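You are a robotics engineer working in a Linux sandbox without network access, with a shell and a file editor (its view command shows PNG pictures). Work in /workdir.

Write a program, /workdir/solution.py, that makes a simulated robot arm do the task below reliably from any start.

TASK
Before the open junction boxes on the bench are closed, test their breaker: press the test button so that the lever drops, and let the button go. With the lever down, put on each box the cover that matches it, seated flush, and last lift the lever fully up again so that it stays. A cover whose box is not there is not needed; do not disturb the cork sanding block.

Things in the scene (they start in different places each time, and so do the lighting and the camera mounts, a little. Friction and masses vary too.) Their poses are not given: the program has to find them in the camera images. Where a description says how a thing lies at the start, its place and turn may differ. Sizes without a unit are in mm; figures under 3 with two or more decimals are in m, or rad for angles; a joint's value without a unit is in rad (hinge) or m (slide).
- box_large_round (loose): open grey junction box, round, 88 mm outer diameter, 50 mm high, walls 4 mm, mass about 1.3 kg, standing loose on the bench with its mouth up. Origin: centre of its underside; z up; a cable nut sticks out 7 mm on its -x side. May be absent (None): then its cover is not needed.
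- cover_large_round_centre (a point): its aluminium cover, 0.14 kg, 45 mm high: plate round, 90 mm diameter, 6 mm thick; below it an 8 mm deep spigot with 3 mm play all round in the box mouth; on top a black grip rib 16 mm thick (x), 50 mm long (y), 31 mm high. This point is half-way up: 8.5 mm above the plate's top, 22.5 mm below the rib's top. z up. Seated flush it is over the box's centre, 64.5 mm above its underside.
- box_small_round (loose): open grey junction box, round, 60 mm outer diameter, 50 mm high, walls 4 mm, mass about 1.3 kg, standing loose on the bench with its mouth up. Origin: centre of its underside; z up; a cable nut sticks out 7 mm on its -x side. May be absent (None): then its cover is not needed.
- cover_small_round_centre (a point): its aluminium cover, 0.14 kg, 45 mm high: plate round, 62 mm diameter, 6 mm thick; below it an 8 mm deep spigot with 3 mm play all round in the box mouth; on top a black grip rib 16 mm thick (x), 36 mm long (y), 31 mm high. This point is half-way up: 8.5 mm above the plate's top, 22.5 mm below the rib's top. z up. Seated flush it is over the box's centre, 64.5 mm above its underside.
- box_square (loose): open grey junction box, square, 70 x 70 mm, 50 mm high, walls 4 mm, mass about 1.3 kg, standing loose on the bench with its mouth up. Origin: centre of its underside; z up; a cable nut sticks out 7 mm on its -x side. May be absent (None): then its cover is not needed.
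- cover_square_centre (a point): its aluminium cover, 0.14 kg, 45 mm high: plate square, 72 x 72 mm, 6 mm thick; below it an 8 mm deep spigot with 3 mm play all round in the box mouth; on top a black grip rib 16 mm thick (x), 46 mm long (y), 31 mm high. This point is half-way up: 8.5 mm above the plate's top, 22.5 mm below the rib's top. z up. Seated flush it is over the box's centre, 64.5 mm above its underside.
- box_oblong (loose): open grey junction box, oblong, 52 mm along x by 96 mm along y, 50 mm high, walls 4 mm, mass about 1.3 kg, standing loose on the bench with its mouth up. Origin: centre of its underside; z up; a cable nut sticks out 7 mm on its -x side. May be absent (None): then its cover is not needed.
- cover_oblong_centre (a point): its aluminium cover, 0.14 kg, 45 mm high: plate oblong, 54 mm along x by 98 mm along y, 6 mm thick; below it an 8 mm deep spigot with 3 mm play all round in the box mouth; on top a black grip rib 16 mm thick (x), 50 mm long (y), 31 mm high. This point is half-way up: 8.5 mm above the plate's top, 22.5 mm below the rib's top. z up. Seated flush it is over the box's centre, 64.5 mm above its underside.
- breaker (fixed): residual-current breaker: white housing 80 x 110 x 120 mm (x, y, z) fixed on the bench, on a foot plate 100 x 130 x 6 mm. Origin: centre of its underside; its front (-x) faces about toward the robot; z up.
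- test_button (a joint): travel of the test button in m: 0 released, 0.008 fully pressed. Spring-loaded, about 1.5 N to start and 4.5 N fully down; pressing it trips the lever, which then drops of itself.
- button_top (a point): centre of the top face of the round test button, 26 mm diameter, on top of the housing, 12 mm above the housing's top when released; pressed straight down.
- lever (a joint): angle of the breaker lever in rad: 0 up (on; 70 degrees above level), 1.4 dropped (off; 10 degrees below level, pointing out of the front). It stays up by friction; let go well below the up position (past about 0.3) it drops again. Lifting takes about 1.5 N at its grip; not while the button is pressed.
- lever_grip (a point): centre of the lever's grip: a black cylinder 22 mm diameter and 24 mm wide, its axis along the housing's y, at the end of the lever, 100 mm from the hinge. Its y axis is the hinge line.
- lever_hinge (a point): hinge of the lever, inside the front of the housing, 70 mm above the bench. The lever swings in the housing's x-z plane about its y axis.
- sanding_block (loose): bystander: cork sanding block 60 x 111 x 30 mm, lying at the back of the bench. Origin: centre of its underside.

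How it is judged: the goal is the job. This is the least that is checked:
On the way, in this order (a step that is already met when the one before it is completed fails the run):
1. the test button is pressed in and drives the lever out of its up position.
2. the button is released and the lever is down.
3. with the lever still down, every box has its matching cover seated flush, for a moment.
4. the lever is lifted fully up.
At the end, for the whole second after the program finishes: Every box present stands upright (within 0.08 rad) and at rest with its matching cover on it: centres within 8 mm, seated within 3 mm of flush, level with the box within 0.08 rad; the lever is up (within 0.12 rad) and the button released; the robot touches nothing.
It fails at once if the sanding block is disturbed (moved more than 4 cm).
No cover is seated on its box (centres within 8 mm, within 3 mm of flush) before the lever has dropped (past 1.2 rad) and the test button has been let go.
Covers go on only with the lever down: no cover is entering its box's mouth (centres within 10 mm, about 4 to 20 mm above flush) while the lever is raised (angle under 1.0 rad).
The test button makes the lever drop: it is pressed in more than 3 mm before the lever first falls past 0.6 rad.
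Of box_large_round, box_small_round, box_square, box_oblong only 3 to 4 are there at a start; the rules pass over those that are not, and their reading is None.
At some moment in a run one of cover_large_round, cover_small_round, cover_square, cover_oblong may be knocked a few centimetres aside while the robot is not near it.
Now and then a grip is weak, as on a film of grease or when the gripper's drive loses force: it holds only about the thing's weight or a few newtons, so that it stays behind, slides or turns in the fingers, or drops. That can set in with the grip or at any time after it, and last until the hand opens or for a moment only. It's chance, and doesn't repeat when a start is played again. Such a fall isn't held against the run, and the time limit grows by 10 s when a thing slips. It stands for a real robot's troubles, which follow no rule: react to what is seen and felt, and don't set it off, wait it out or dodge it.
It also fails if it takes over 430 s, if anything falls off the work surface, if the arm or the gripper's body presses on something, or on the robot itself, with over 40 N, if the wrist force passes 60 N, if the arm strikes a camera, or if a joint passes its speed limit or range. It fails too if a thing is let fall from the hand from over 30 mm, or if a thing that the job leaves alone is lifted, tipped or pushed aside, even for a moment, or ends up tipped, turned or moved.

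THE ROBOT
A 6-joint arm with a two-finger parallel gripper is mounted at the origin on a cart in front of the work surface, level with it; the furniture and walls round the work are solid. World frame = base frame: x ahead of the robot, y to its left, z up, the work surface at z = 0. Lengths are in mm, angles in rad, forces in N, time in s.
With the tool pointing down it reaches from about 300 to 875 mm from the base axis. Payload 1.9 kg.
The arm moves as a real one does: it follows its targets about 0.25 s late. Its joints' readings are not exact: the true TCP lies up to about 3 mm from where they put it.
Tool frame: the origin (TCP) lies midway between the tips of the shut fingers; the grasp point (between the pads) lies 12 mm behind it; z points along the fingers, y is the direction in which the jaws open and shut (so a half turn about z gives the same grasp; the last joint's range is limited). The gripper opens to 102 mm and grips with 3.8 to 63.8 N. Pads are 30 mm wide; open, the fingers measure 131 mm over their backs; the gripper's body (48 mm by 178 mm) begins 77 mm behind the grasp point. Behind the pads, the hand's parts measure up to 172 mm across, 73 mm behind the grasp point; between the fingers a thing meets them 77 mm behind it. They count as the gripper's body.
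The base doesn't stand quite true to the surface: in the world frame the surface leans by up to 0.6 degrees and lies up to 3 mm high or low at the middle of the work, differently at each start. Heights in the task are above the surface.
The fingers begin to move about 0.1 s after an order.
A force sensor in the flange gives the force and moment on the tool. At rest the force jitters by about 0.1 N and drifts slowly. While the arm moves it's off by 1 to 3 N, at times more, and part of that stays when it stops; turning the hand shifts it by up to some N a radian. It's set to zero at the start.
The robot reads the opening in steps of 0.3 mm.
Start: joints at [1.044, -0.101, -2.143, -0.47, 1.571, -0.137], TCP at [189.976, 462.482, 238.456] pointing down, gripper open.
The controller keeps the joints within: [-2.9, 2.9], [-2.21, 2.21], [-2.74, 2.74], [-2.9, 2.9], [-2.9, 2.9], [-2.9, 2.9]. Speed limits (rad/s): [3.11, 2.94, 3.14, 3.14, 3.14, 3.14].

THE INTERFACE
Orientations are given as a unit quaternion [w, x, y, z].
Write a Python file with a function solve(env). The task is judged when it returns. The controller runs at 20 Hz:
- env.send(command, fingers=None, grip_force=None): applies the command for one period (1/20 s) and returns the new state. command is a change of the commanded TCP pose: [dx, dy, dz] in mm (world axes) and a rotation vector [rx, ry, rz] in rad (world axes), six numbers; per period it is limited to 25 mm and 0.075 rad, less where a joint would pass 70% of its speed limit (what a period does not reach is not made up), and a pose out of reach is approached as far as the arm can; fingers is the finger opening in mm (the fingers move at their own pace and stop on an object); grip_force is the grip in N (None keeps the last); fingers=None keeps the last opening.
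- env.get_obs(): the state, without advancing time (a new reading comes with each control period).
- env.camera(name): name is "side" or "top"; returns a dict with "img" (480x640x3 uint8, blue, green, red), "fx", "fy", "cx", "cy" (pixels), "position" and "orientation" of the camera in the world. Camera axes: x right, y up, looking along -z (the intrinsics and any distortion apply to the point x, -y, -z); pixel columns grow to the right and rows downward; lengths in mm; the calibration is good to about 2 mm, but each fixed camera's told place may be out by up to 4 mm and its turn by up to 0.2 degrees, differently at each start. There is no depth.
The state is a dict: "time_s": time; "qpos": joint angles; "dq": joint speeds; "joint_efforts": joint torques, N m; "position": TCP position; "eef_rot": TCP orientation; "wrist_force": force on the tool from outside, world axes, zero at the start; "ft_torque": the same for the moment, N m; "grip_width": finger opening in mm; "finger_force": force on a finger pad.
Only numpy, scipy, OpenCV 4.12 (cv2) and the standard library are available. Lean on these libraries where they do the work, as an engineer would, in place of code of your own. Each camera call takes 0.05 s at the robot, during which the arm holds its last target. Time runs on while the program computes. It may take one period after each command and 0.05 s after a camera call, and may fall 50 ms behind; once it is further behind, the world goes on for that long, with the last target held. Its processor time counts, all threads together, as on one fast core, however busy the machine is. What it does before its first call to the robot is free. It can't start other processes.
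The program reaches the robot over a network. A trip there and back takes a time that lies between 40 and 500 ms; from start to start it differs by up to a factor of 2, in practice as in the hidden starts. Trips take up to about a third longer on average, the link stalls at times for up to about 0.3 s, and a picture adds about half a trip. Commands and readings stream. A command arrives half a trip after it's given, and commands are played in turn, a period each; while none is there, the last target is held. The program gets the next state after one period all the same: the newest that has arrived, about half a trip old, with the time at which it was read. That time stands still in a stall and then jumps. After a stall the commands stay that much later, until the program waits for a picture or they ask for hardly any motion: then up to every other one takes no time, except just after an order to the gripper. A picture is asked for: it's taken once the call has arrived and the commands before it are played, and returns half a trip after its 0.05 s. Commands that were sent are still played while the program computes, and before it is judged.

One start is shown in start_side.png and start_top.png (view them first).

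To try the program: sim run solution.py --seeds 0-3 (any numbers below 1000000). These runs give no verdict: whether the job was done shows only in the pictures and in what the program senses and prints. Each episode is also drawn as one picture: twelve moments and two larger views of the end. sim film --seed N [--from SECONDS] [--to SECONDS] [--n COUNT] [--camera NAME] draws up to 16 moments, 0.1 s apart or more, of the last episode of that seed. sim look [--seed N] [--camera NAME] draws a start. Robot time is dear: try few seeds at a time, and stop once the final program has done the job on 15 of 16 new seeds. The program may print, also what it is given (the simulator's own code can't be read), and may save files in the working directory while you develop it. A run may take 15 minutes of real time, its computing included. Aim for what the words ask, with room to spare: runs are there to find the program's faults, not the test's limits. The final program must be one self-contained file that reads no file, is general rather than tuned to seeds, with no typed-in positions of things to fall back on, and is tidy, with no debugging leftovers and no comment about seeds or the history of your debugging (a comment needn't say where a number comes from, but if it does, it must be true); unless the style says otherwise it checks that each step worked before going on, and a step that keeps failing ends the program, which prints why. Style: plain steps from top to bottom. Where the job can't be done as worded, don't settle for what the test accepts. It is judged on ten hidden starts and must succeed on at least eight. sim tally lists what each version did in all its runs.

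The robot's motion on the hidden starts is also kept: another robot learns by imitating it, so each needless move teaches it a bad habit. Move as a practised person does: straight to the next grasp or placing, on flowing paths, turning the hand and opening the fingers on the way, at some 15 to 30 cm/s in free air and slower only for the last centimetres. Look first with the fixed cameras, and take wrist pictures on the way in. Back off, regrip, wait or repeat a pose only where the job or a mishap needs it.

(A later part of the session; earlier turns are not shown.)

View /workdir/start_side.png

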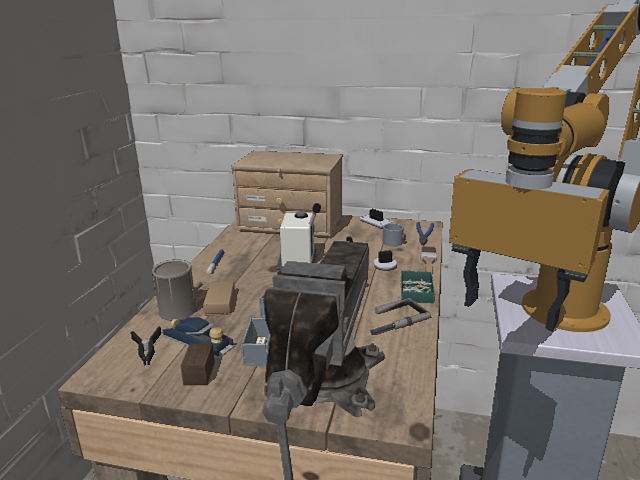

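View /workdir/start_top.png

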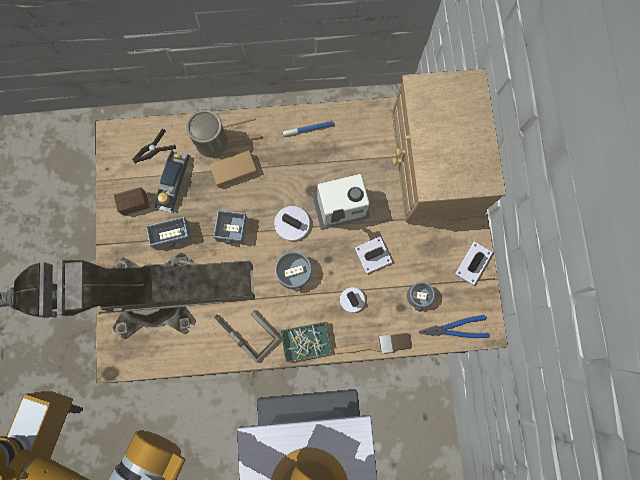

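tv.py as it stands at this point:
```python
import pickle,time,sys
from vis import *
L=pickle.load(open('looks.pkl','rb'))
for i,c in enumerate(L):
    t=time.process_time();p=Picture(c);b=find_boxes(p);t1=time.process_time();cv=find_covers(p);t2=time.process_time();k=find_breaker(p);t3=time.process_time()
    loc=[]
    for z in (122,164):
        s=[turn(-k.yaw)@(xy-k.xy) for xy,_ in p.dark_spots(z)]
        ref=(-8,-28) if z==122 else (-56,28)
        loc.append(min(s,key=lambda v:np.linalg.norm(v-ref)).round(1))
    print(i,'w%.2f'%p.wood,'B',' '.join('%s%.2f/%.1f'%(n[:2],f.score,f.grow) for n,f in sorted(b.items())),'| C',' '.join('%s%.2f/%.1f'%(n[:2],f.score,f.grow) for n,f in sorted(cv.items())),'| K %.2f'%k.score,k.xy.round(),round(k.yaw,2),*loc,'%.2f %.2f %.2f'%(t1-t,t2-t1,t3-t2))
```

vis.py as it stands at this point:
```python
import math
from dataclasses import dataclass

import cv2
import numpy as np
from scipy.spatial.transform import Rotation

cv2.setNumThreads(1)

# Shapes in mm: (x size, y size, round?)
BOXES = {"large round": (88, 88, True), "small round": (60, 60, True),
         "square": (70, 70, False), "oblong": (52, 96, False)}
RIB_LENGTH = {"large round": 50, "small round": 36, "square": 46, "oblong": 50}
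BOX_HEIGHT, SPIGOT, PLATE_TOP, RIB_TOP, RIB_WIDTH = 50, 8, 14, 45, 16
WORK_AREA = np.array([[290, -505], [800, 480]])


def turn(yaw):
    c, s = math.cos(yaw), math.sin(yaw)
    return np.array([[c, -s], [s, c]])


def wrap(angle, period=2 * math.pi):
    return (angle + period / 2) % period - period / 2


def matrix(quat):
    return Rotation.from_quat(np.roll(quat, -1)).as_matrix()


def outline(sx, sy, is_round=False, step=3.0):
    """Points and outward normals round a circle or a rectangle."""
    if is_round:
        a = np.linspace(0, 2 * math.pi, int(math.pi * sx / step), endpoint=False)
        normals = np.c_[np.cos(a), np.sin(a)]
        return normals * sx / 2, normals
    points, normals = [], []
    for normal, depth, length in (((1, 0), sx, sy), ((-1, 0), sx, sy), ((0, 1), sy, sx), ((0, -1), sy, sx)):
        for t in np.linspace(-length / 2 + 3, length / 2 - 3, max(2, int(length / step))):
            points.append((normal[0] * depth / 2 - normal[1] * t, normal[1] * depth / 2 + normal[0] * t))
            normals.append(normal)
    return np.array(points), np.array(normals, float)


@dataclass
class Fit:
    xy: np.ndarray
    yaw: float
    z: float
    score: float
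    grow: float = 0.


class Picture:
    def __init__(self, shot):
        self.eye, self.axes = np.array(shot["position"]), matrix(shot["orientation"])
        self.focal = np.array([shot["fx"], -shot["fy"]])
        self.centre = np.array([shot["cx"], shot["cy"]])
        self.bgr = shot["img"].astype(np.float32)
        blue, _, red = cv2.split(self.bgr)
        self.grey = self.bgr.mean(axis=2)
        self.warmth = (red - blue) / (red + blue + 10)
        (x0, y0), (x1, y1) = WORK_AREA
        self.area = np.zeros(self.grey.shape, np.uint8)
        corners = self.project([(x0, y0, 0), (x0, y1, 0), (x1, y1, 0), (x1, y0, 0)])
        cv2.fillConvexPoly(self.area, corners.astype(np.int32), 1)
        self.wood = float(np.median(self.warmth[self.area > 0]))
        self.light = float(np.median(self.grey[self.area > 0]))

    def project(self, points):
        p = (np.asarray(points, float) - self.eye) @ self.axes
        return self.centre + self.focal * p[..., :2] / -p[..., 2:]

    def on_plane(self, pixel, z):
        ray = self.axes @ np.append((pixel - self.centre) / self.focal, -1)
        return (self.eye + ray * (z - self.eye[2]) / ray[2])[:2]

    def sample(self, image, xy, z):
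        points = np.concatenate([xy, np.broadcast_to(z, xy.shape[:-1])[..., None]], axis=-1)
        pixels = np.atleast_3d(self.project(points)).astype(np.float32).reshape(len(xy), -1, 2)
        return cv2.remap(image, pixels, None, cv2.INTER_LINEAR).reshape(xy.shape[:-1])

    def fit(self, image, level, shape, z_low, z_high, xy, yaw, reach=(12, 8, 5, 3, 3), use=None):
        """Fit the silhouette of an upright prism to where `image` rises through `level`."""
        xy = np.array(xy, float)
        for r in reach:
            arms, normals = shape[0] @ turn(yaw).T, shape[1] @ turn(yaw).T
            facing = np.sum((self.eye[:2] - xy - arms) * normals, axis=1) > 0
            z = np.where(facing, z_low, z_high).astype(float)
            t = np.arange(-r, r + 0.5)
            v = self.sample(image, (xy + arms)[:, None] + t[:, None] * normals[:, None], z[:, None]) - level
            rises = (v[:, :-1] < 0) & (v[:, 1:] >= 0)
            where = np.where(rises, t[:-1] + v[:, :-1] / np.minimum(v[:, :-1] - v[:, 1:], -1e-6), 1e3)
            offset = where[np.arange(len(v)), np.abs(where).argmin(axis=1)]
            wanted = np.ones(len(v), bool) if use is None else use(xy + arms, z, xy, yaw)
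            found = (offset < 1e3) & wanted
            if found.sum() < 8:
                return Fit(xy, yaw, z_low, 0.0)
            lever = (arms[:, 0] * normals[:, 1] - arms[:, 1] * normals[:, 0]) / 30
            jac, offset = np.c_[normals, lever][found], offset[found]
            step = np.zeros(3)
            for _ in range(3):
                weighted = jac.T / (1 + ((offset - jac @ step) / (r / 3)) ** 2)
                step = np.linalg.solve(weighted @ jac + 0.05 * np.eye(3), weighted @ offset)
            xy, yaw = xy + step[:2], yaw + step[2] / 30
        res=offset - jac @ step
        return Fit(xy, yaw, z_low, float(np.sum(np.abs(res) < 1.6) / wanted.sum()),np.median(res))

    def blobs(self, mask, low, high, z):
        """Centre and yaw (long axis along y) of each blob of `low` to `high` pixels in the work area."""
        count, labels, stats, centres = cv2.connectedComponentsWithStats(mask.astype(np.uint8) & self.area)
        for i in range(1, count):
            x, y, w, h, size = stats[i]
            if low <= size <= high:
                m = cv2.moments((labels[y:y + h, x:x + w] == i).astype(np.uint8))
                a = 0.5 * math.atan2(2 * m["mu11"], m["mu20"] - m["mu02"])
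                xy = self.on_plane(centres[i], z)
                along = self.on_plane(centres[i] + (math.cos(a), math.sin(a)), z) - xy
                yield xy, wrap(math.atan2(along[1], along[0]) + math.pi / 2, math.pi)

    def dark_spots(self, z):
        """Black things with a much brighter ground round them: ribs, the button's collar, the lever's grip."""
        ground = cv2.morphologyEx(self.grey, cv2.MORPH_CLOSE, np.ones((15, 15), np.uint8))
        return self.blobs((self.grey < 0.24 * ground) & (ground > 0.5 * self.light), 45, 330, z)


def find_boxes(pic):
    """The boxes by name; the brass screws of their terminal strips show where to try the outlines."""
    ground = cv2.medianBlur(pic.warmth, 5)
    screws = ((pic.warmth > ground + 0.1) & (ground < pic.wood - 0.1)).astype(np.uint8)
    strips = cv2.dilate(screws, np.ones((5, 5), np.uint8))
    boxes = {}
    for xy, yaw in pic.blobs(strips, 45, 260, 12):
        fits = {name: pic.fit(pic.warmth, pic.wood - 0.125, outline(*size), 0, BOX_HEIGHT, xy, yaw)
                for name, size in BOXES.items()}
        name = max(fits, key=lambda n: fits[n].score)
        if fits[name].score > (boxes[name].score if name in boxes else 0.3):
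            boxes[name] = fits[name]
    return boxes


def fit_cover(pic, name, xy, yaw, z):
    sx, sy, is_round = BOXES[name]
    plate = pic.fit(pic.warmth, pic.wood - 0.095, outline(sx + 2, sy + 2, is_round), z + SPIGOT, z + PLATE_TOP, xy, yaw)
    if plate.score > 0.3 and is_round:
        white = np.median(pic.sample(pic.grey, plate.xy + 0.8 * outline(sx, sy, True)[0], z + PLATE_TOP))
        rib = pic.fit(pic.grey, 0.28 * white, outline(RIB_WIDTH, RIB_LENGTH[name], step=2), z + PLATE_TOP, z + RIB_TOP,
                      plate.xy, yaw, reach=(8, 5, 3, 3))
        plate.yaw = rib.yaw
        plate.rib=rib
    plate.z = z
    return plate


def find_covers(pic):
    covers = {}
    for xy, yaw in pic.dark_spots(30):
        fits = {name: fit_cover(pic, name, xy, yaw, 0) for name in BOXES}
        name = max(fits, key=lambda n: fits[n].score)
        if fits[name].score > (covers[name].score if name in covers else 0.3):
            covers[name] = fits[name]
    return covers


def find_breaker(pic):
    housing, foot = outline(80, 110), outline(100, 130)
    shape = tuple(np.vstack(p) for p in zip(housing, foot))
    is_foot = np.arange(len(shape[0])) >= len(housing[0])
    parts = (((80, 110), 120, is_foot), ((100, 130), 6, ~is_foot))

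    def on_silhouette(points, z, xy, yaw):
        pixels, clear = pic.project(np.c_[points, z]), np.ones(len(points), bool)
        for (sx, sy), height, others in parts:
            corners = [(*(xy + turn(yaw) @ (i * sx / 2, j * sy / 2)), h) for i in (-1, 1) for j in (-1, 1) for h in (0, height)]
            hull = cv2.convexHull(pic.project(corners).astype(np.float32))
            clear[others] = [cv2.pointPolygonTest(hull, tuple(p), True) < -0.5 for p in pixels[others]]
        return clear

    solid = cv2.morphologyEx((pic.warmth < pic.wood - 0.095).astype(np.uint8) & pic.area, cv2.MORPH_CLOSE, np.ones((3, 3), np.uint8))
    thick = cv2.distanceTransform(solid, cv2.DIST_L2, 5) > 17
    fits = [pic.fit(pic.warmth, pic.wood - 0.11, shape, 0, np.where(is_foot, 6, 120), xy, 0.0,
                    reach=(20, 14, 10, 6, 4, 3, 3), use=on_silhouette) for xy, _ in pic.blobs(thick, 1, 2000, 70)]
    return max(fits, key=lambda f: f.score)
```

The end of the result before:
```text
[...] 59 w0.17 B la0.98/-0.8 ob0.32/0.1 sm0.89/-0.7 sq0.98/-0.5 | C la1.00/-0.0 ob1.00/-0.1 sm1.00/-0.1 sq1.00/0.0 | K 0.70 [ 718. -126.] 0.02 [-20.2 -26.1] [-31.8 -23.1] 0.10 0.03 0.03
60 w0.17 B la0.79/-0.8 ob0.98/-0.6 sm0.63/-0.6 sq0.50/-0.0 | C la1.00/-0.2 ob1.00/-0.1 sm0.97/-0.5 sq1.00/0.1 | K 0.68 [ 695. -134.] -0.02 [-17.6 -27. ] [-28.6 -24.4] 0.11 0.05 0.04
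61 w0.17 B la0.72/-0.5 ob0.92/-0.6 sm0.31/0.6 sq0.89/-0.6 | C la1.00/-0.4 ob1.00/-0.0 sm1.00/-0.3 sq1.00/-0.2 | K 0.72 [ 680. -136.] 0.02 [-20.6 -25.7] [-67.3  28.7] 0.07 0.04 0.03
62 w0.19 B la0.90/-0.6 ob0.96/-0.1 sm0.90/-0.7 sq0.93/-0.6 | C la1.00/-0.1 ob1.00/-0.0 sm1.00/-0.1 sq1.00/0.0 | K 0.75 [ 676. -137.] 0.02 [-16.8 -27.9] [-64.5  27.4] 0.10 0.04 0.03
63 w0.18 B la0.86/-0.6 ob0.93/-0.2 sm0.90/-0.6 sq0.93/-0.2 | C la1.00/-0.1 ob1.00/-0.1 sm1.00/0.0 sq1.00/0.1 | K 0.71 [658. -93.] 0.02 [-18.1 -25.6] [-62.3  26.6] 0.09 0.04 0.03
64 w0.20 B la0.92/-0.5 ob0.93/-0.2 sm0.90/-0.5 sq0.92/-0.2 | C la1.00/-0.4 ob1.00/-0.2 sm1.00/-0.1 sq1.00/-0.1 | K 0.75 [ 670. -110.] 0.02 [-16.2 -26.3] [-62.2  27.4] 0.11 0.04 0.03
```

```bash
cd /workdir; cat > tv2.py <<'E'
import pickle,time,sys
from vis import *
L=pickle.load(open('looks.pkl','rb'))
def draw(im,p,shape,f,zs,S,o,col=(0,0,255)):
    for z in zs:
        pts=f.xy+shape[0]@turn(f.yaw).T
        for u in p.project(np.c_[pts,np.full(len(pts),z)]): cv2.circle(im,tuple((((u-o)+.5)*S-.5).round().astype(int)),1,col,-1)
rows=[]
for i in (63,6,45,16,40,22):
    p=Picture(L[i]);k=find_breaker(p);o=(p.project([*k.xy,60])-[40,35]).astype(int)
    im=cv2.resize(L[i]['img'][o[1]:o[1]+70,o[0]:o[0]+80],None,fx=7,fy=7,interpolation=2)
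    draw(im,p,outline(80,110),k,[120],7,o);draw(im,p,outline(100,130),k,[6],7,o,(0,255,0));rows.append(im)
cv2.imwrite('pics/a.png',np.vstack([np.hstack(rows[:3]),np.hstack(rows[3:])]))
cv2.imwrite('pics/b.png',np.vstack([np.hstack([cv2.resize(L[i]['img'][170:350,130:520],None,fx=2.4,fy=2.4,interpolation=2) for i in r]) for r in ((6,45),(16,37),(61,49))]))
E
python3 tv2.py
```

View /workdir/pics/a.png

View /workdir/pics/b.png

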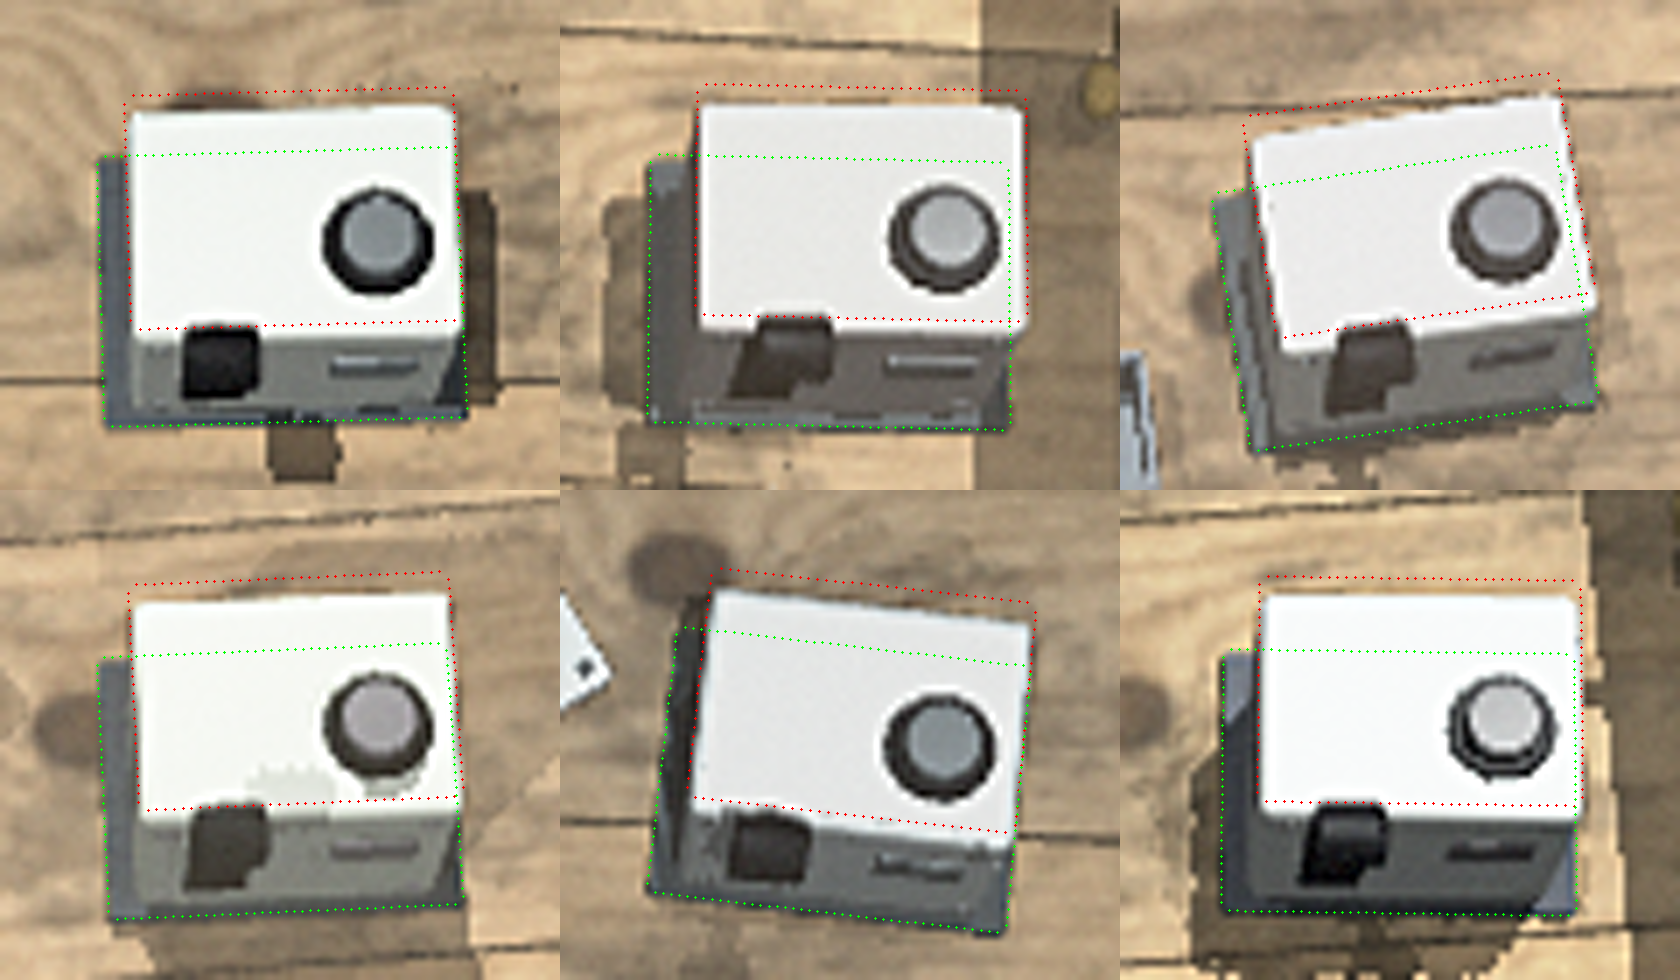

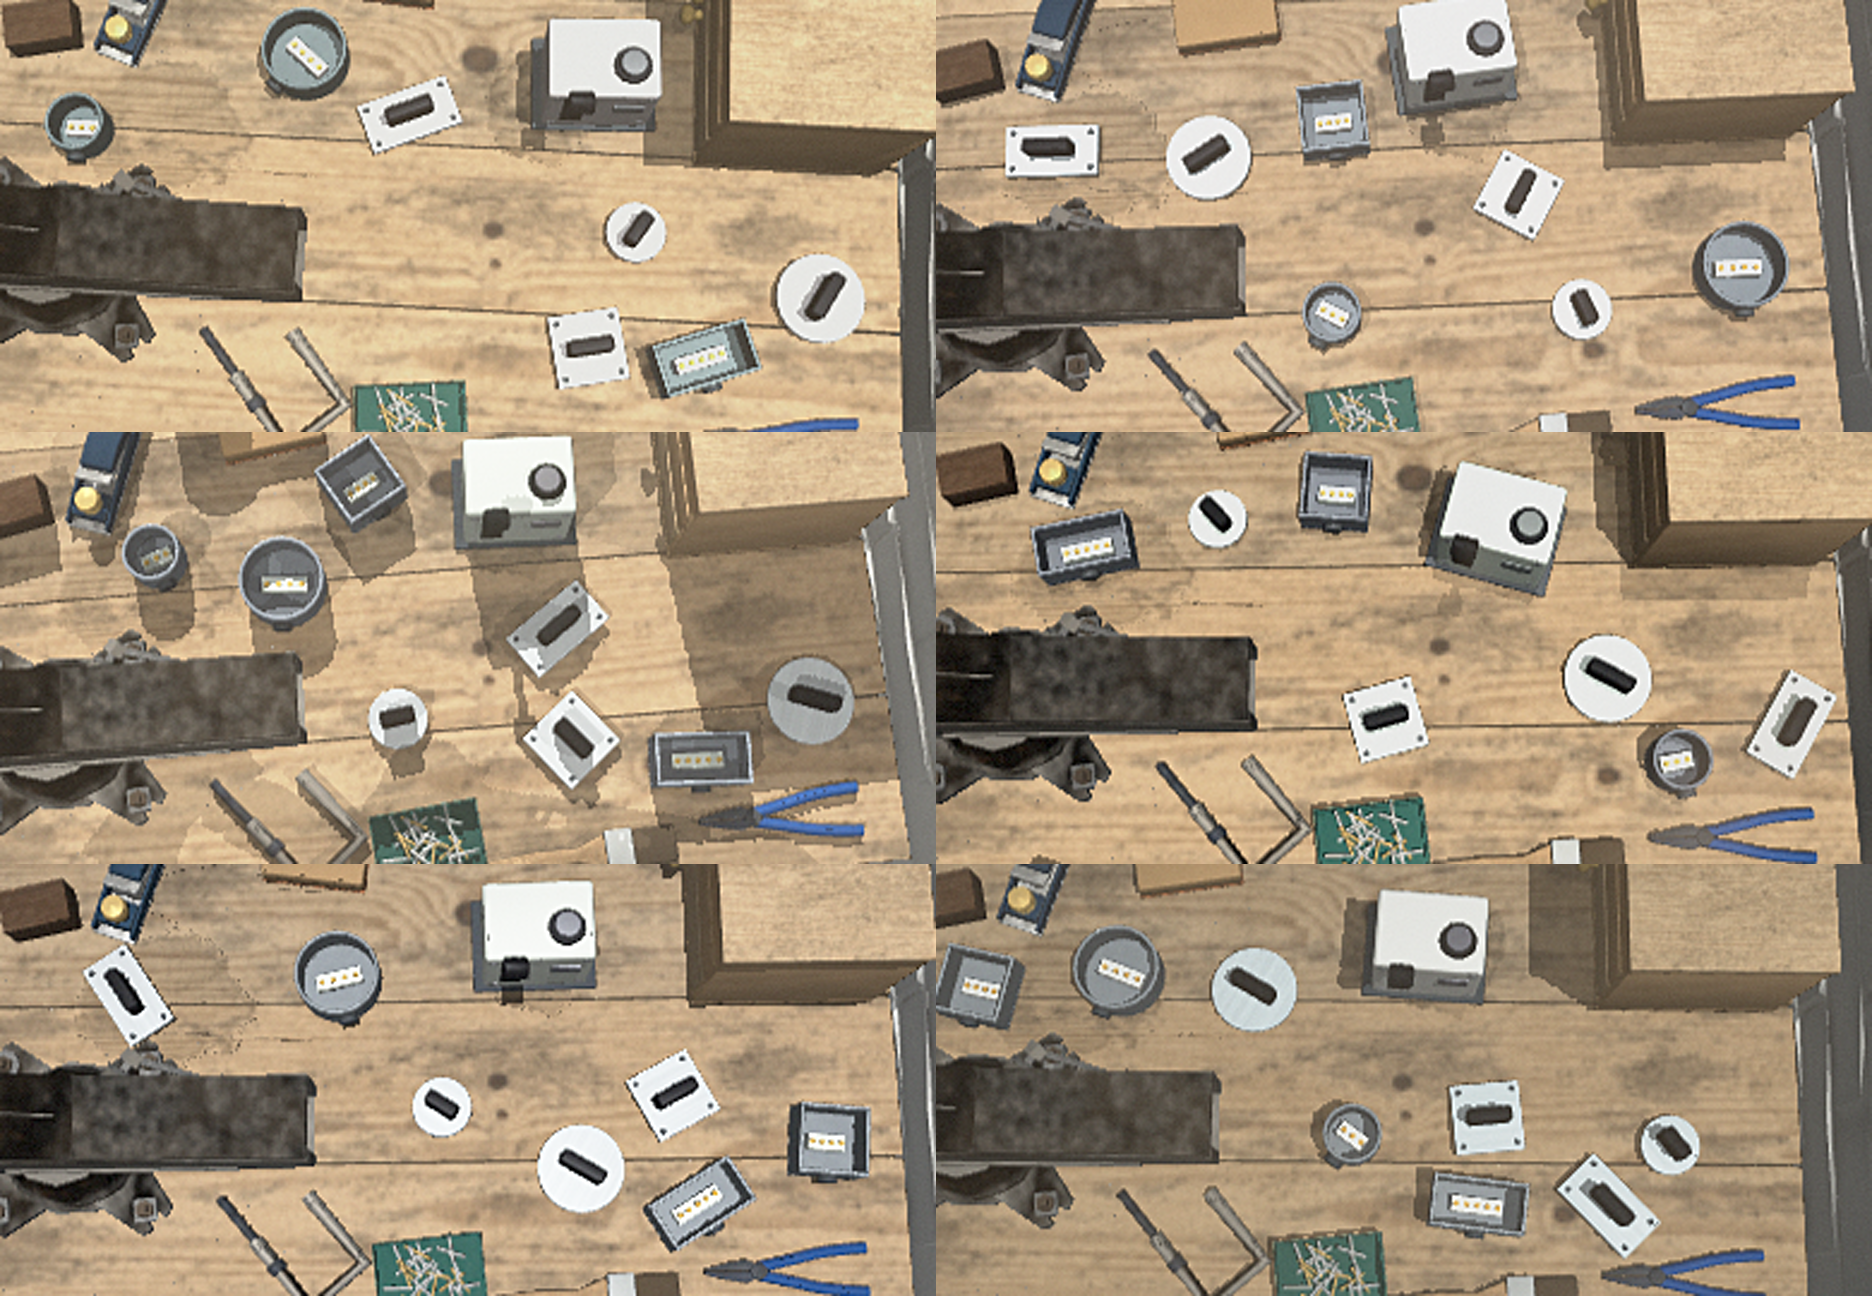

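```bash
cd /workdir; python3 - <<'E'
s=open('vis.py').read()
s=s.replace("reach=(12, 8, 5, 3, 3), use=None","reach=(12, 8, 5, 4, 4), use=None")
s=s.replace("""z[:, None]) - level
""","""z[:, None])
            v = v - level if r > 4 else (v - (v[:, :1] + v[:, -1:]) / 2) * (v[:, -1:] - v[:, :1] > contrast)
""")
s=s.replace("image, level, shape","image, level, contrast, shape")
s=s.replace("pic.wood - 0.125, outline","pic.wood - 0.11, 0.08, outline").replace("pic.wood - 0.095, outline","pic.wood - 0.08, 0.06, outline").replace("pic.wood - 0.11, shape","pic.wood - 0.08, 0.06, shape")
s=s.replace("0.28 * white, outline","0.42 * white, 0.2 * white, outline").replace("reach=(8, 5, 3, 3))","reach=(8, 6, 5, 5))")
s=s.replace("0.24 * ground","0.42 * ground").replace("(20, 14, 10, 6, 4, 3, 3)","(20, 14, 10, 6, 4, 4)")
s=s.replace("housing, foot = outline(80, 110), outline(100, 130)","housing, foot = outline(80, 110), outline(100, 130)\n    foot = (foot[0] + (FOFF[0], 0), foot[1])")
s=s.replace("turn(yaw) @ (i * sx / 2,","turn(yaw) @ (i * sx / 2 + (FOFF[0] if height<10 else 0),")
s=s.replace("WORK_AREA =","FOFF=[6]\nWORK_AREA =")
open('vis.py','w').write(s)
E
python3 tv.py; python3 - <<'E'
import pickle
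from vis import *
L=pickle.load(open('looks.pkl','rb'))
for o in (4,5,6,7,8,9,10):
    FOFF[0]=o;print(o,np.mean([find_breaker(Picture(c)).score for c in L[::3]]))
E
```

```text
0 w0.18 B ob0.93/-0.1 sm0.87/-0.3 sq0.92/-0.1 | C la1.00/0.1 ob1.00/0.2 sm1.00/-0.2 sq1.00/0.3 | K 0.98 [ 692. -161.] -0.29 [ -9.7 -26.2] [-59.4  28.4] 0.15 0.19 0.04
1 w0.18 B la0.92/-0.4 ob0.41/-0.1 sm0.90/-0.4 sq0.92/0.0 | C la1.00/0.1 ob1.00/0.4 sm1.00/-0.1 sq1.00/0.1 | K 0.98 [ 675. -151.] -0.18 [ -9.2 -27.6] [-57.5  25.7] 0.16 0.12 0.04
2 w0.18 B la0.92/-0.4 ob0.95/-0.2 sm0.89/-0.6 sq0.92/-0.1 | C la1.00/-0.0 ob1.00/0.0 sm1.00/0.0 sq0.94/0.2 | K 0.98 [ 689. -164.] -0.13 [-10.7 -28.3] [-58.5  26.9] 0.15 0.14 0.04
3 w0.17 B la0.92/-0.3 ob0.93/-0.2 sm0.90/-0.4 sq0.50/0.0 | C la1.00/0.2 ob1.00/0.4 sm1.00/0.1 sq1.00/0.5 | K 0.99 [ 660. -156.] -0.08 [-10.2 -26.4] [-62.1  31.4] 0.12 0.14 0.03
4 w0.16 B la0.93/0.1 ob0.94/0.1 sm0.90/-0.2 sq1.00/-0.1 | C la1.00/0.3 ob1.00/0.3 sm1.00/0.3 sq1.00/0.6 | K 1.00 [ 629. -125.] -0.04 [-10.  -26.2] [-22.4  59.5] 0.10 0.11 0.03
5 w0.18 B la0.93/-0.4 ob0.93/-0.2 sm0.53/0.1 sq0.92/-0.1 | C la1.00/-0.0 ob1.00/0.2 sm1.00/-0.3 sq1.00/0.1 | K 0.99 [660. -85.] -0.09 [ -9.7 -27.3] [-58.2  25.3] 0.13 0.15 0.05
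6 w0.18 B la0.93/-0.4 ob0.86/0.2 sm0.90/-0.5 sq0.58/-1.2 | C la0.98/-0.3 ob1.00/-0.0 sm1.00/-0.4 sq1.00/-0.2 | K 0.98 [ 691. -191.] 0.03 [-10.  -26.2] [-58.6  33.2] 0.13 0.12 0.02
7 w0.17 B la0.93/-0.6 ob0.94/-0.1 sm0.87/-0.6 sq0.97/-0.2 | C la0.99/-0.3 ob1.00/0.4 sm1.00/0.0 sq1.00/0.3 | K 0.97 [632. -85.] 0.0 [ -9.9 -27.4] [-57.5  25.7] 0.12 0.15 0.03
8 w0.21 B la0.95/-0.5 ob0.93/-0.3 sm0.90/-0.3 sq0.91/0.1 | C la1.00/-0.1 ob1.00/0.1 sm1.00/-0.1 sq1.00/0.1 | K 0.99 [ 697. -154.] -0.23 [-10.1 -26.8] [-22.3 -25.1] 0.13 0.11 0.04
9 w0.19 B la0.84/-0.6 ob0.39/-0.1 sm0.68/-0.9 sq0.91/-0.4 | C la1.00/-0.1 ob1.00/0.1 sm1.00/-0.1 sq1.00/-0.2 | K 0.96 [ 710. -115.] -0.18 [-11.3 -28.1] [-61.4  24.1] 0.14 0.13 0.04
10 w0.18 B la0.88/-0.5 ob0.93/-0.2 sm0.89/-0.8 sq0.93/-0.0 | C la1.00/0.1 ob1.00/0.1 sm1.00/0.1 sq1.00/0.1 | K 1.00 [ 672. -190.] 0.07 [-10.5 -26.3] [-58.   29.7] 0.11 0.12 0.03
11 w0.17 B ob0.94/0.2 sm0.90/-0.2 sq0.93/-0.2 | C la1.00/-0.1 ob1.00/0.1 sm1.00/-0.3 sq1.00/0.1 | K 1.00 [ 694. -178.] -0.3 [ -9.8 -24.9] [-59.3  28.2] 0.11 0.14 0.03
12 w0.16 B la0.87/-0.8 ob1.00/0.3 sm0.90/-0.4 sq0.97/0.4 | C la1.00/0.3 ob1.00/0.2 sm1.00/0.0 sq1.00/-0.1 | K 0.99 [ 652. -147.] 0.11 [ -9.9 -25. ] [-60.5  13.5] 0.13 0.13 0.02
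13 w0.19 B la0.95/-0.1 ob0.61/-0.6 sm0.90/0.1 sq0.83/0.0 | C la1.00/0.5 ob0.99/0.4 sm1.00/0.1 sq1.00/0.3 | K 0.95 [ 656. -166.] -0.34 [-10.1 -25.8] [-57.2  29.9] 0.15 0.16 0.04
14 w0.20 B la0.93/-0.1 ob0.93/0.1 sm0.90/-0.2 sq0.91/0.1 | C la1.00/0.2 ob1.00/0.2 sm1.00/0.0 sq1.00/0.3 | K 0.99 [ 666. -129.] -0.17 [ -9.4 -27.6] [-57.3  27.3] 0.17 0.18 0.04
15 w0.17 B la0.92/-0.3 ob0.41/-0.0 sm0.89/-0.7 sq0.76/0.0 | C la1.00/0.2 ob1.00/0.5 sm1.00/-0.1 sq1.00/0.3 | K 1.00 [ 652. -115.] -0.21 [-10.4 -26.8] [-58.1  27.8] 0.15 0.23 0.04
16 w0.17 B la0.92/-0.4 ob0.93/-0.2 sm0.92/-0.3 sq0.97/-0.1 | C la1.00/-0.2 ob1.00/0.0 sm1.00/-0.1 sq1.00/0.2 | K 1.00 [ 685. -139.] -0.04 [-12.1 -26.6] [-24.1 -22.9] 0.13 0.13 0.03
17 w0.16 B la0.95/-0.4 ob0.50/0.0 sm0.89/-0.5 sq0.93/0.0 | C la1.00/0.1 ob1.00/0.2 sm1.00/0.1 sq1.00/0.2 | K 0.99 [ 671. -189.] -0.37 [ -9.3 -27.4] [-59.8  25. ] 0.13 0.22 0.04
18 w0.18 B ob0.93/-0.3 sm0.85/-0.5 sq0.93/-0.3 | C la1.00/0.0 ob1.00/0.3 sm1.00/0.1 sq1.00/0.2 | K 0.99 [ 691. -162.] 0.12 [-10.5 -25.1] [-60.1  31.3] 0.17 0.13 0.02
19 w0.15 B ob0.96/-0.4 sm0.81/-1.0 sq0.91/-0.4 | C la1.00/-0.1 ob1.00/0.3 sm1.00/0.2 sq1.00/0.3 | K 0.98 [ 698. -166.] -0.2 [-12.  -27.1] [-63.5  26.3] 0.17 0.21 0.02
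20 w0.19 B la0.49/0.0 ob0.93/-0.2 sm0.85/-0.5 sq0.93/-0.2 | C la1.00/0.1 ob1.00/0.2 sm1.00/-0.1 sq1.00/0.1 | K 0.98 [ 684. -145.] -0.23 [ -9.4 -28.1] [-58.9  25.8] 0.15 0.16 0.04
21 w0.16 B la0.46/-0.0 ob0.93/-0.1 sm0.92/-0.3 sq0.92/-0.2 | C la1.00/0.0 ob1.00/0.2 sm1.00/-0.3 sq1.00/0.2 | K 0.99 [ 693. -100.] 0.06 [-10.7 -25.8] [-60.2  27.6] 0.13 0.16 0.02
22 w0.17 B la0.92/-0.6 ob0.93/-0.2 sm0.90/-0.4 sq0.92/-0.1 | C la1.00/-0.1 ob1.00/0.3 sm0.97/-0.4 sq1.00/0.3 | K 0.99 [ 677. -170.] -0.09 [-11.7 -25.6] [-61.7  29.2] 0.17 0.24 0.04
23 w0.15 B la0.51/-0.2 ob0.93/-0.1 sm0.87/-0.5 sq0.92/-0.1 | C la0.99/-0.0 ob1.00/0.2 sm1.00/-0.0 sq1.00/0.3 | K 1.00 [ 665. -153.] -0.04 [-10.5 -26.3] [-57.8  28.7] 0.11 0.18 0.02
24 w0.15 B la0.92/-0.6 ob0.97/-0.2 sm0.81/-0.9 sq0.93/-0.1 | C la1.00/0.1 ob1.00/0.3 sm1.00/0.1 sq1.00/0.3 | K 0.99 [ 690. -136.] -0.28 [ -9.8 -27.3] [-58.1  24.9] 0.13 0.17 0.03
25 w0.19 B la0.98/-0.1 ob0.94/0.1 sm0.56/-0.2 sq0.93/0.2 | C la1.00/0.3 ob0.96/0.3 sm1.00/0.1 sq1.00/0.3 | K 0.95 [ 669. -164.] 0.06 [ -8.9 -25.7] [-54.6  30.6] 0.16 0.13 0.03
26 w0.18 B la0.93/-0.2 ob0.94/0.4 sm0.48/-0.1 sq0.93/-0.1 | C la1.00/0.1 ob1.00/0.3 sm1.00/-0.1 sq1.00/0.2 | K 0.98 [ 688. -162.] -0.16 [ -9.1 -25.6] [-20.5 -22.6] 0.14 0.08 0.03
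27 w0.19 B la0.95/-0.3 ob0.93/0.0 sm0.95/-0.6 sq0.93/-0.2 | C la1.00/0.1 ob1.00/0.1 sm1.00/0.1 sq1.00/0.1 | K 0.99 [ 640. -192.] -0.19 [ -9.6 -26.7] [-58.3  28.6] 0.18 0.15 0.03
28 w0.18 B la0.93/-0.5 ob0.94/-0.2 sm0.85/-0.4 sq0.92/-0.2 | C la1.00/-0.2 ob1.00/0.1 sm1.00/-0.0 sq1.00/0.2 | K 0.99 [ 642. -155.] -0.01 [-10.5 -26.9] [-60.5  28.5] 0.19 0.19 0.04
29 w0.17 B la0.92/-0.6 ob0.94/-0.2 sm0.90/-0.4 sq0.93/-0.1 | C la1.00/-0.1 ob1.00/-0.2 sm1.00/-0.2 sq1.00/0.1 | K 1.00 [664. -90.] -0.19 [ -9.6 -28.7] [-57.2  24.3] 0.22 0.16 0.03
30 w0.18 B la0.93/-0.6 ob0.93/-0.1 sm0.92/-0.3 | C la1.00/0.0 ob0.99/0.1 sm1.00/-0.2 sq1.00/0.0 | K 0.98 [ 701. -146.] -0.03 [ -9.7 -27.2] [-57.3  27.2] 0.13 0.15 0.04
31 w0.17 B la0.92/-0.4 ob0.94/0.0 sm0.90/-0.5 sq0.50/-0.0 | C la1.00/0.2 ob1.00/0.1 sm1.00/0.1 sq1.00/0.3 | K 0.99 [ 680. -137.] -0.12 [-10.1 -27.2] [-60.1  25.7] 0.12 0.13 0.03
32 w0.17 B la0.97/-0.4 ob0.94/-0.2 sm0.90/-0.4 sq1.00/0.0 | C la1.00/-0.0 ob1.00/0.2 sm1.00/-0.1 sq1.00/0.3 | K 0.99 [ 655. -193.] -0.18 [-10.5 -27. ] [-60.9  27.4] 0.17 0.15 0.04
33 w0.16 B la0.92/0.2 ob0.84/0.6 sm0.90/-0.1 sq0.99/0.0 | C la1.00/0.3 ob1.00/0.4 sm1.00/0.4 sq0.99/0.6 | K 0.89 [ 682. -168.] 0.02 [-10.3 -27. ] [-21.6 -23.2] 0.16 0.17 0.03
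34 w0.21 B la0.93/-0.5 ob0.93/-0.2 sm0.92/-0.3 sq0.40/0.0 | C la1.00/-0.0 ob1.00/0.0 sm1.00/-0.2 sq1.00/-0.1 | K 0.99 [ 701. -140.] -0.08 [ -9.7 -26.4] [-58.7  28.3] 0.17 0.18 0.05
35 w0.19 B la0.97/-0.5 ob0.93/-0.2 sm0.90/-0.4 sq0.93/-0.3 | C la1.00/0.2 ob1.00/0.1 sm1.00/-0.3 sq1.00/0.2 | K 0.99 [ 687. -177.] -0.21 [-11.3 -26. ] [-60.7  28.6] 0.18 0.23 0.04
36 w0.18 B ob0.94/-0.1 sm0.97/-0.6 sq0.92/-1.1 | C la1.00/-0.0 ob1.00/0.2 sm1.00/-0.0 sq1.00/0.3 | K 1.00 [ 661. -155.] 0.08 [-10.8 -27.3] [-58.2  29.1] 0.18 0.18 0.03
37 w0.19 B la0.49/-0.2 ob0.95/-0.3 sm0.92/-0.3 sq0.96/-0.2 | C la1.00/-0.3 ob1.00/-0.4 sm1.00/-0.0 sq1.00/0.0 | K 0.98 [ 647. -153.] -0.29 [-10.3 -27.7] [-57.9  25.8] 0.12 0.14 0.03
38 w0.16 B la0.91/-0.6 ob0.93/-0.3 sm0.92/-0.5 sq0.95/-0.0 | C la1.00/-0.1 ob1.00/0.1 sm1.00/0.0 sq1.00/0.2 | K 0.97 [ 704. -133.] -0.36 [ -9.5 -28. ] [-60.1  23.1] 0.14 0.18 0.03
39 w0.21 B la0.93/-0.4 ob0.93/-0.2 sm0.89/-0.5 sq0.93/-0.3 | C la1.00/0.1 ob1.00/0.3 sm1.00/0.2 sq1.00/0.2 | K 1.00 [ 695. -101.] -0.21 [-10.8 -27. ] [-59.1  26.3] 0.17 0.15 0.03
40 w0.15 B la0.95/-0.4 ob0.94/-0.0 sm0.97/-0.6 sq0.96/-0.2 | C la1.00/0.1 ob1.00/0.3 sm1.00/0.1 sq1.00/0.1 | K 1.00 [ 634. -130.] -0.08 [-10.4 -26.9] [-58.8  26.7] 0.13 0.15 0.04
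41 w0.18 B la0.83/-0.3 ob0.93/0.2 sm0.90/-0.3 sq0.92/0.1 | C la1.00/0.3 ob1.00/0.4 sm1.00/-0.1 sq1.00/0.4 | K 0.82 [ 655. -109.] 0.13 [ -8.7 -26.4] [-61.    8.5] 0.15 0.09 0.04
42 w0.20 B la0.93/-0.6 ob0.93/-0.1 sq0.93/-0.3 | C la1.00/-0.4 ob1.00/-0.0 sm1.00/-0.3 sq1.00/0.0 | K 1.00 [ 687. -154.] -0.23 [-10.6 -27.1] [-59.   26.2] 0.17 0.16 0.03
43 w0.18 B la0.87/-0.4 ob0.65/-0.2 sm0.90/-0.4 sq0.92/-0.1 | C la1.00/0.1 ob1.00/0.1 sm1.00/-0.0 sq1.00/0.1 | K 0.98 [ 702. -160.] -0.13 [-10.4 -27.2] [-60.6  27.4] 0.12 0.09 0.04
44 w0.18 B la0.93/-0.3 ob0.95/-0.1 sm0.92/-0.4 sq0.93/-0.1 | C la0.99/0.0 ob1.00/0.3 sm1.00/0.1 sq1.00/0.5 | K 0.99 [ 665. -167.] -0.21 [-10.  -26.8] [-57.8  26.6] 0.15 0.15 0.04
45 w0.17 B la0.91/-0.5 ob0.50/-0.0 sm0.90/-0.8 sq0.93/0.1 | C la1.00/0.1 ob1.00/0.2 sm1.00/-0.1 sq1.00/0.1 | K 1.00 [ 709. -131.] 0.1 [-10.2 -26.2] [-22.3 -21.3] 0.12 0.10 0.02
46 w0.18 B la0.88/-0.5 ob0.93/-0.2 sm0.89/-0.4 sq0.93/-0.2 | C la1.00/-0.0 ob1.00/0.3 sm0.95/-0.2 sq1.00/0.2 | K 1.00 [ 676. -166.] 0.05 [-10.2 -26.7] [-60.   30.8] 0.21 0.22 0.04
47 w0.16 B la0.93/-0.4 ob0.94/-0.2 sm0.92/-0.5 sq0.82/-0.3 | C la1.00/0.0 ob1.00/0.4 sm1.00/-0.0 sq1.00/0.4 | K 0.99 [694. -72.] -0.01 [-10.7 -26.1] [-57.6  27. ] 0.13 0.17 0.03
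48 w0.16 B la0.92/-0.6 ob0.93/-0.4 sm0.94/-0.8 sq0.92/-0.3 | C la1.00/0.1 ob1.00/0.1 sm1.00/0.1 sq1.00/0.1 | K 0.99 [ 651. -146.] 0.07 [ -9.5 -26.3] [-56.7  28.8] 0.12 0.15 0.02
49 w0.17 B la0.92/-0.3 ob0.93/-0.5 sm0.87/-0.6 sq0.93/-0.2 | C la1.00/-0.0 ob1.00/-0.1 sm1.00/-0.3 sq1.00/0.0 | K 1.00 [ 670. -116.] -0.07 [-10.8 -26. ] [-60.   27.5] 0.14 0.09 0.02
50 w0.17 B la0.91/-0.2 ob0.93/0.1 sm0.94/-0.6 sq0.93/-0.0 | C la1.00/0.2 ob1.00/0.3 sm1.00/0.0 sq1.00/0.1 | K 0.99 [ 685. -194.] -0.3 [ -9.7 -26.3] [-58.5  28.2] 0.16 0.17 0.04
51 w0.18 B la0.95/-0.4 ob0.94/0.2 sm0.92/-0.4 sq0.92/-0.1 | C la1.00/-0.0 ob1.00/0.1 sm1.00/-0.0 sq1.00/0.1 | K 1.00 [ 637. -139.] -0.12 [ -9.7 -27.5] [-56.4  26.7] 0.11 0.15 0.03
52 w0.15 B la0.95/-0.4 ob0.95/-0.2 sm0.85/-0.3 sq0.93/-0.3 | C la1.00/0.2 ob1.00/0.1 sm1.00/0.1 sq1.00/0.4 | K 1.00 [ 671. -167.] -0.27 [ -9.9 -27.5] [-58.9  26.1] 0.19 0.20 0.04
53 w0.17 B la0.93/-0.4 ob0.93/-0.1 sm0.94/-0.7 sq0.92/-0.1 | C la1.00/0.0 ob1.00/0.3 sm1.00/-0.1 sq1.00/0.2 | K 1.00 [ 687. -122.] -0.04 [-10.1 -27.1] [-57.1  26.4] 0.26 0.20 0.04
54 w0.18 B la0.92/-0.4 ob1.00/-0.1 sm0.92/-0.3 sq0.93/-0.0 | C la1.00/-0.3 ob1.00/0.1 sm1.00/-0.1 sq1.00/0.0 | K 1.00 [ 670. -167.] 0.03 [-10.5 -25. ] [-21.3 -19.8] 0.20 0.17 0.05
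55 w0.17 B la0.84/-0.8 ob0.93/-0.4 sm0.90/-0.8 sq0.91/-0.3 | C la1.00/-0.0 ob1.00/0.1 sm1.00/-0.0 sq1.00/0.1 | K 0.99 [ 713. -117.] -0.03 [-10.1 -27. ] [-58.6  27.5] 0.17 0.14 0.03
56 w0.16 B la0.92/-0.4 ob0.93/-0.1 sq0.92/-0.1 | C la1.00/0.1 ob1.00/0.2 sm1.00/0.2 sq1.00/0.4 | K 1.00 [ 668. -183.] -0.03 [-10.3 -25. ] [-56.4  30.1] 0.17 0.18 0.04
57 w0.18 B ob0.94/-0.0 sm0.90/-0.1 sq0.93/0.2 | C la1.00/0.6 ob1.00/0.3 sm1.00/0.2 sq1.00/0.5 | K 0.92 [ 640. -154.] 0.05 [ -8.5 -24.5] [-54.5  30.8] 0.18 0.14 0.04
58 w0.20 B la0.93/-0.3 ob0.93/-0.1 sm0.90/-0.1 sq0.93/-0.1 | C la1.00/0.0 ob1.00/0.1 sm1.00/0.1 sq1.00/0.2 | K 0.99 [ 680. -138.] -0.21 [ -9.7 -28.6] [-56.8  26.1] 0.15 0.16 0.03
59 w0.17 B la0.98/-0.4 ob0.34/-0.1 sm0.98/-0.7 sq0.98/-0.0 | C la1.00/0.2 ob1.00/0.1 sm1.00/0.2 sq1.00/0.1 | K 1.00 [ 711. -126.] 0.01 [-10.4 -27.2] [-59.   27.8] 0.10 0.13 0.02
60 w0.17 B la0.93/-0.4 ob0.99/-0.2 sm0.90/-0.5 sq0.50/0.0 | C la1.00/-0.1 ob1.00/0.1 sm1.00/-0.3 sq1.00/0.1 | K 1.00 [ 689. -134.] -0.01 [ -9.9 -27.3] [-63.9  28.7] 0.13 0.12 0.03
61 w0.17 B la0.87/-0.4 ob0.92/-0.3 sq0.93/-0.5 | C la1.00/-0.1 ob1.00/0.1 sm1.00/-0.1 sq1.00/-0.0 | K 0.99 [ 674. -136.] 0.02 [-10.7 -26.6] [-59.2  27.5] 0.09 0.14 0.04
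62 w0.19 B la0.93/-0.4 ob0.96/-0.1 sm0.90/-0.7 sq0.92/-0.4 | C la1.00/0.0 ob1.00/0.1 sm1.00/0.0 sq1.00/0.1 | K 0.99 [ 670. -137.] 0.01 [-10.2 -27.6] [-56.9  27.5] 0.15 0.17 0.05
63 w0.18 B la0.85/-0.4 ob0.93/-0.0 sm0.92/-0.4 sq0.93/0.1 | C la1.00/0.1 ob1.00/0.1 sm1.00/0.1 sq1.00/0.2 | K 0.99 [652. -94.] 0.02 [ -9.6 -26.9] [-55.9  27.1] 0.13 0.17 0.05
64 w0.20 B la0.92/-0.4 ob0.93/-0.2 sm0.89/-0.6 sq0.92/-0.1 | C la1.00/-0.4 ob1.00/-0.1 sm1.00/-0.2 sq1.00/-0.2 | K 0.99 [ 664. -110.] 0.02 [ -9.2 -25.2] [-55.5  27.5] 0.18 0.19 0.05
4 0.9308848286758419
5 0.9782943934207992
6 0.9833339105248432
7 0.9676155778614295
8 0.8709372968695607
9 0.9090067262467557
10 0.9171366823434607
```

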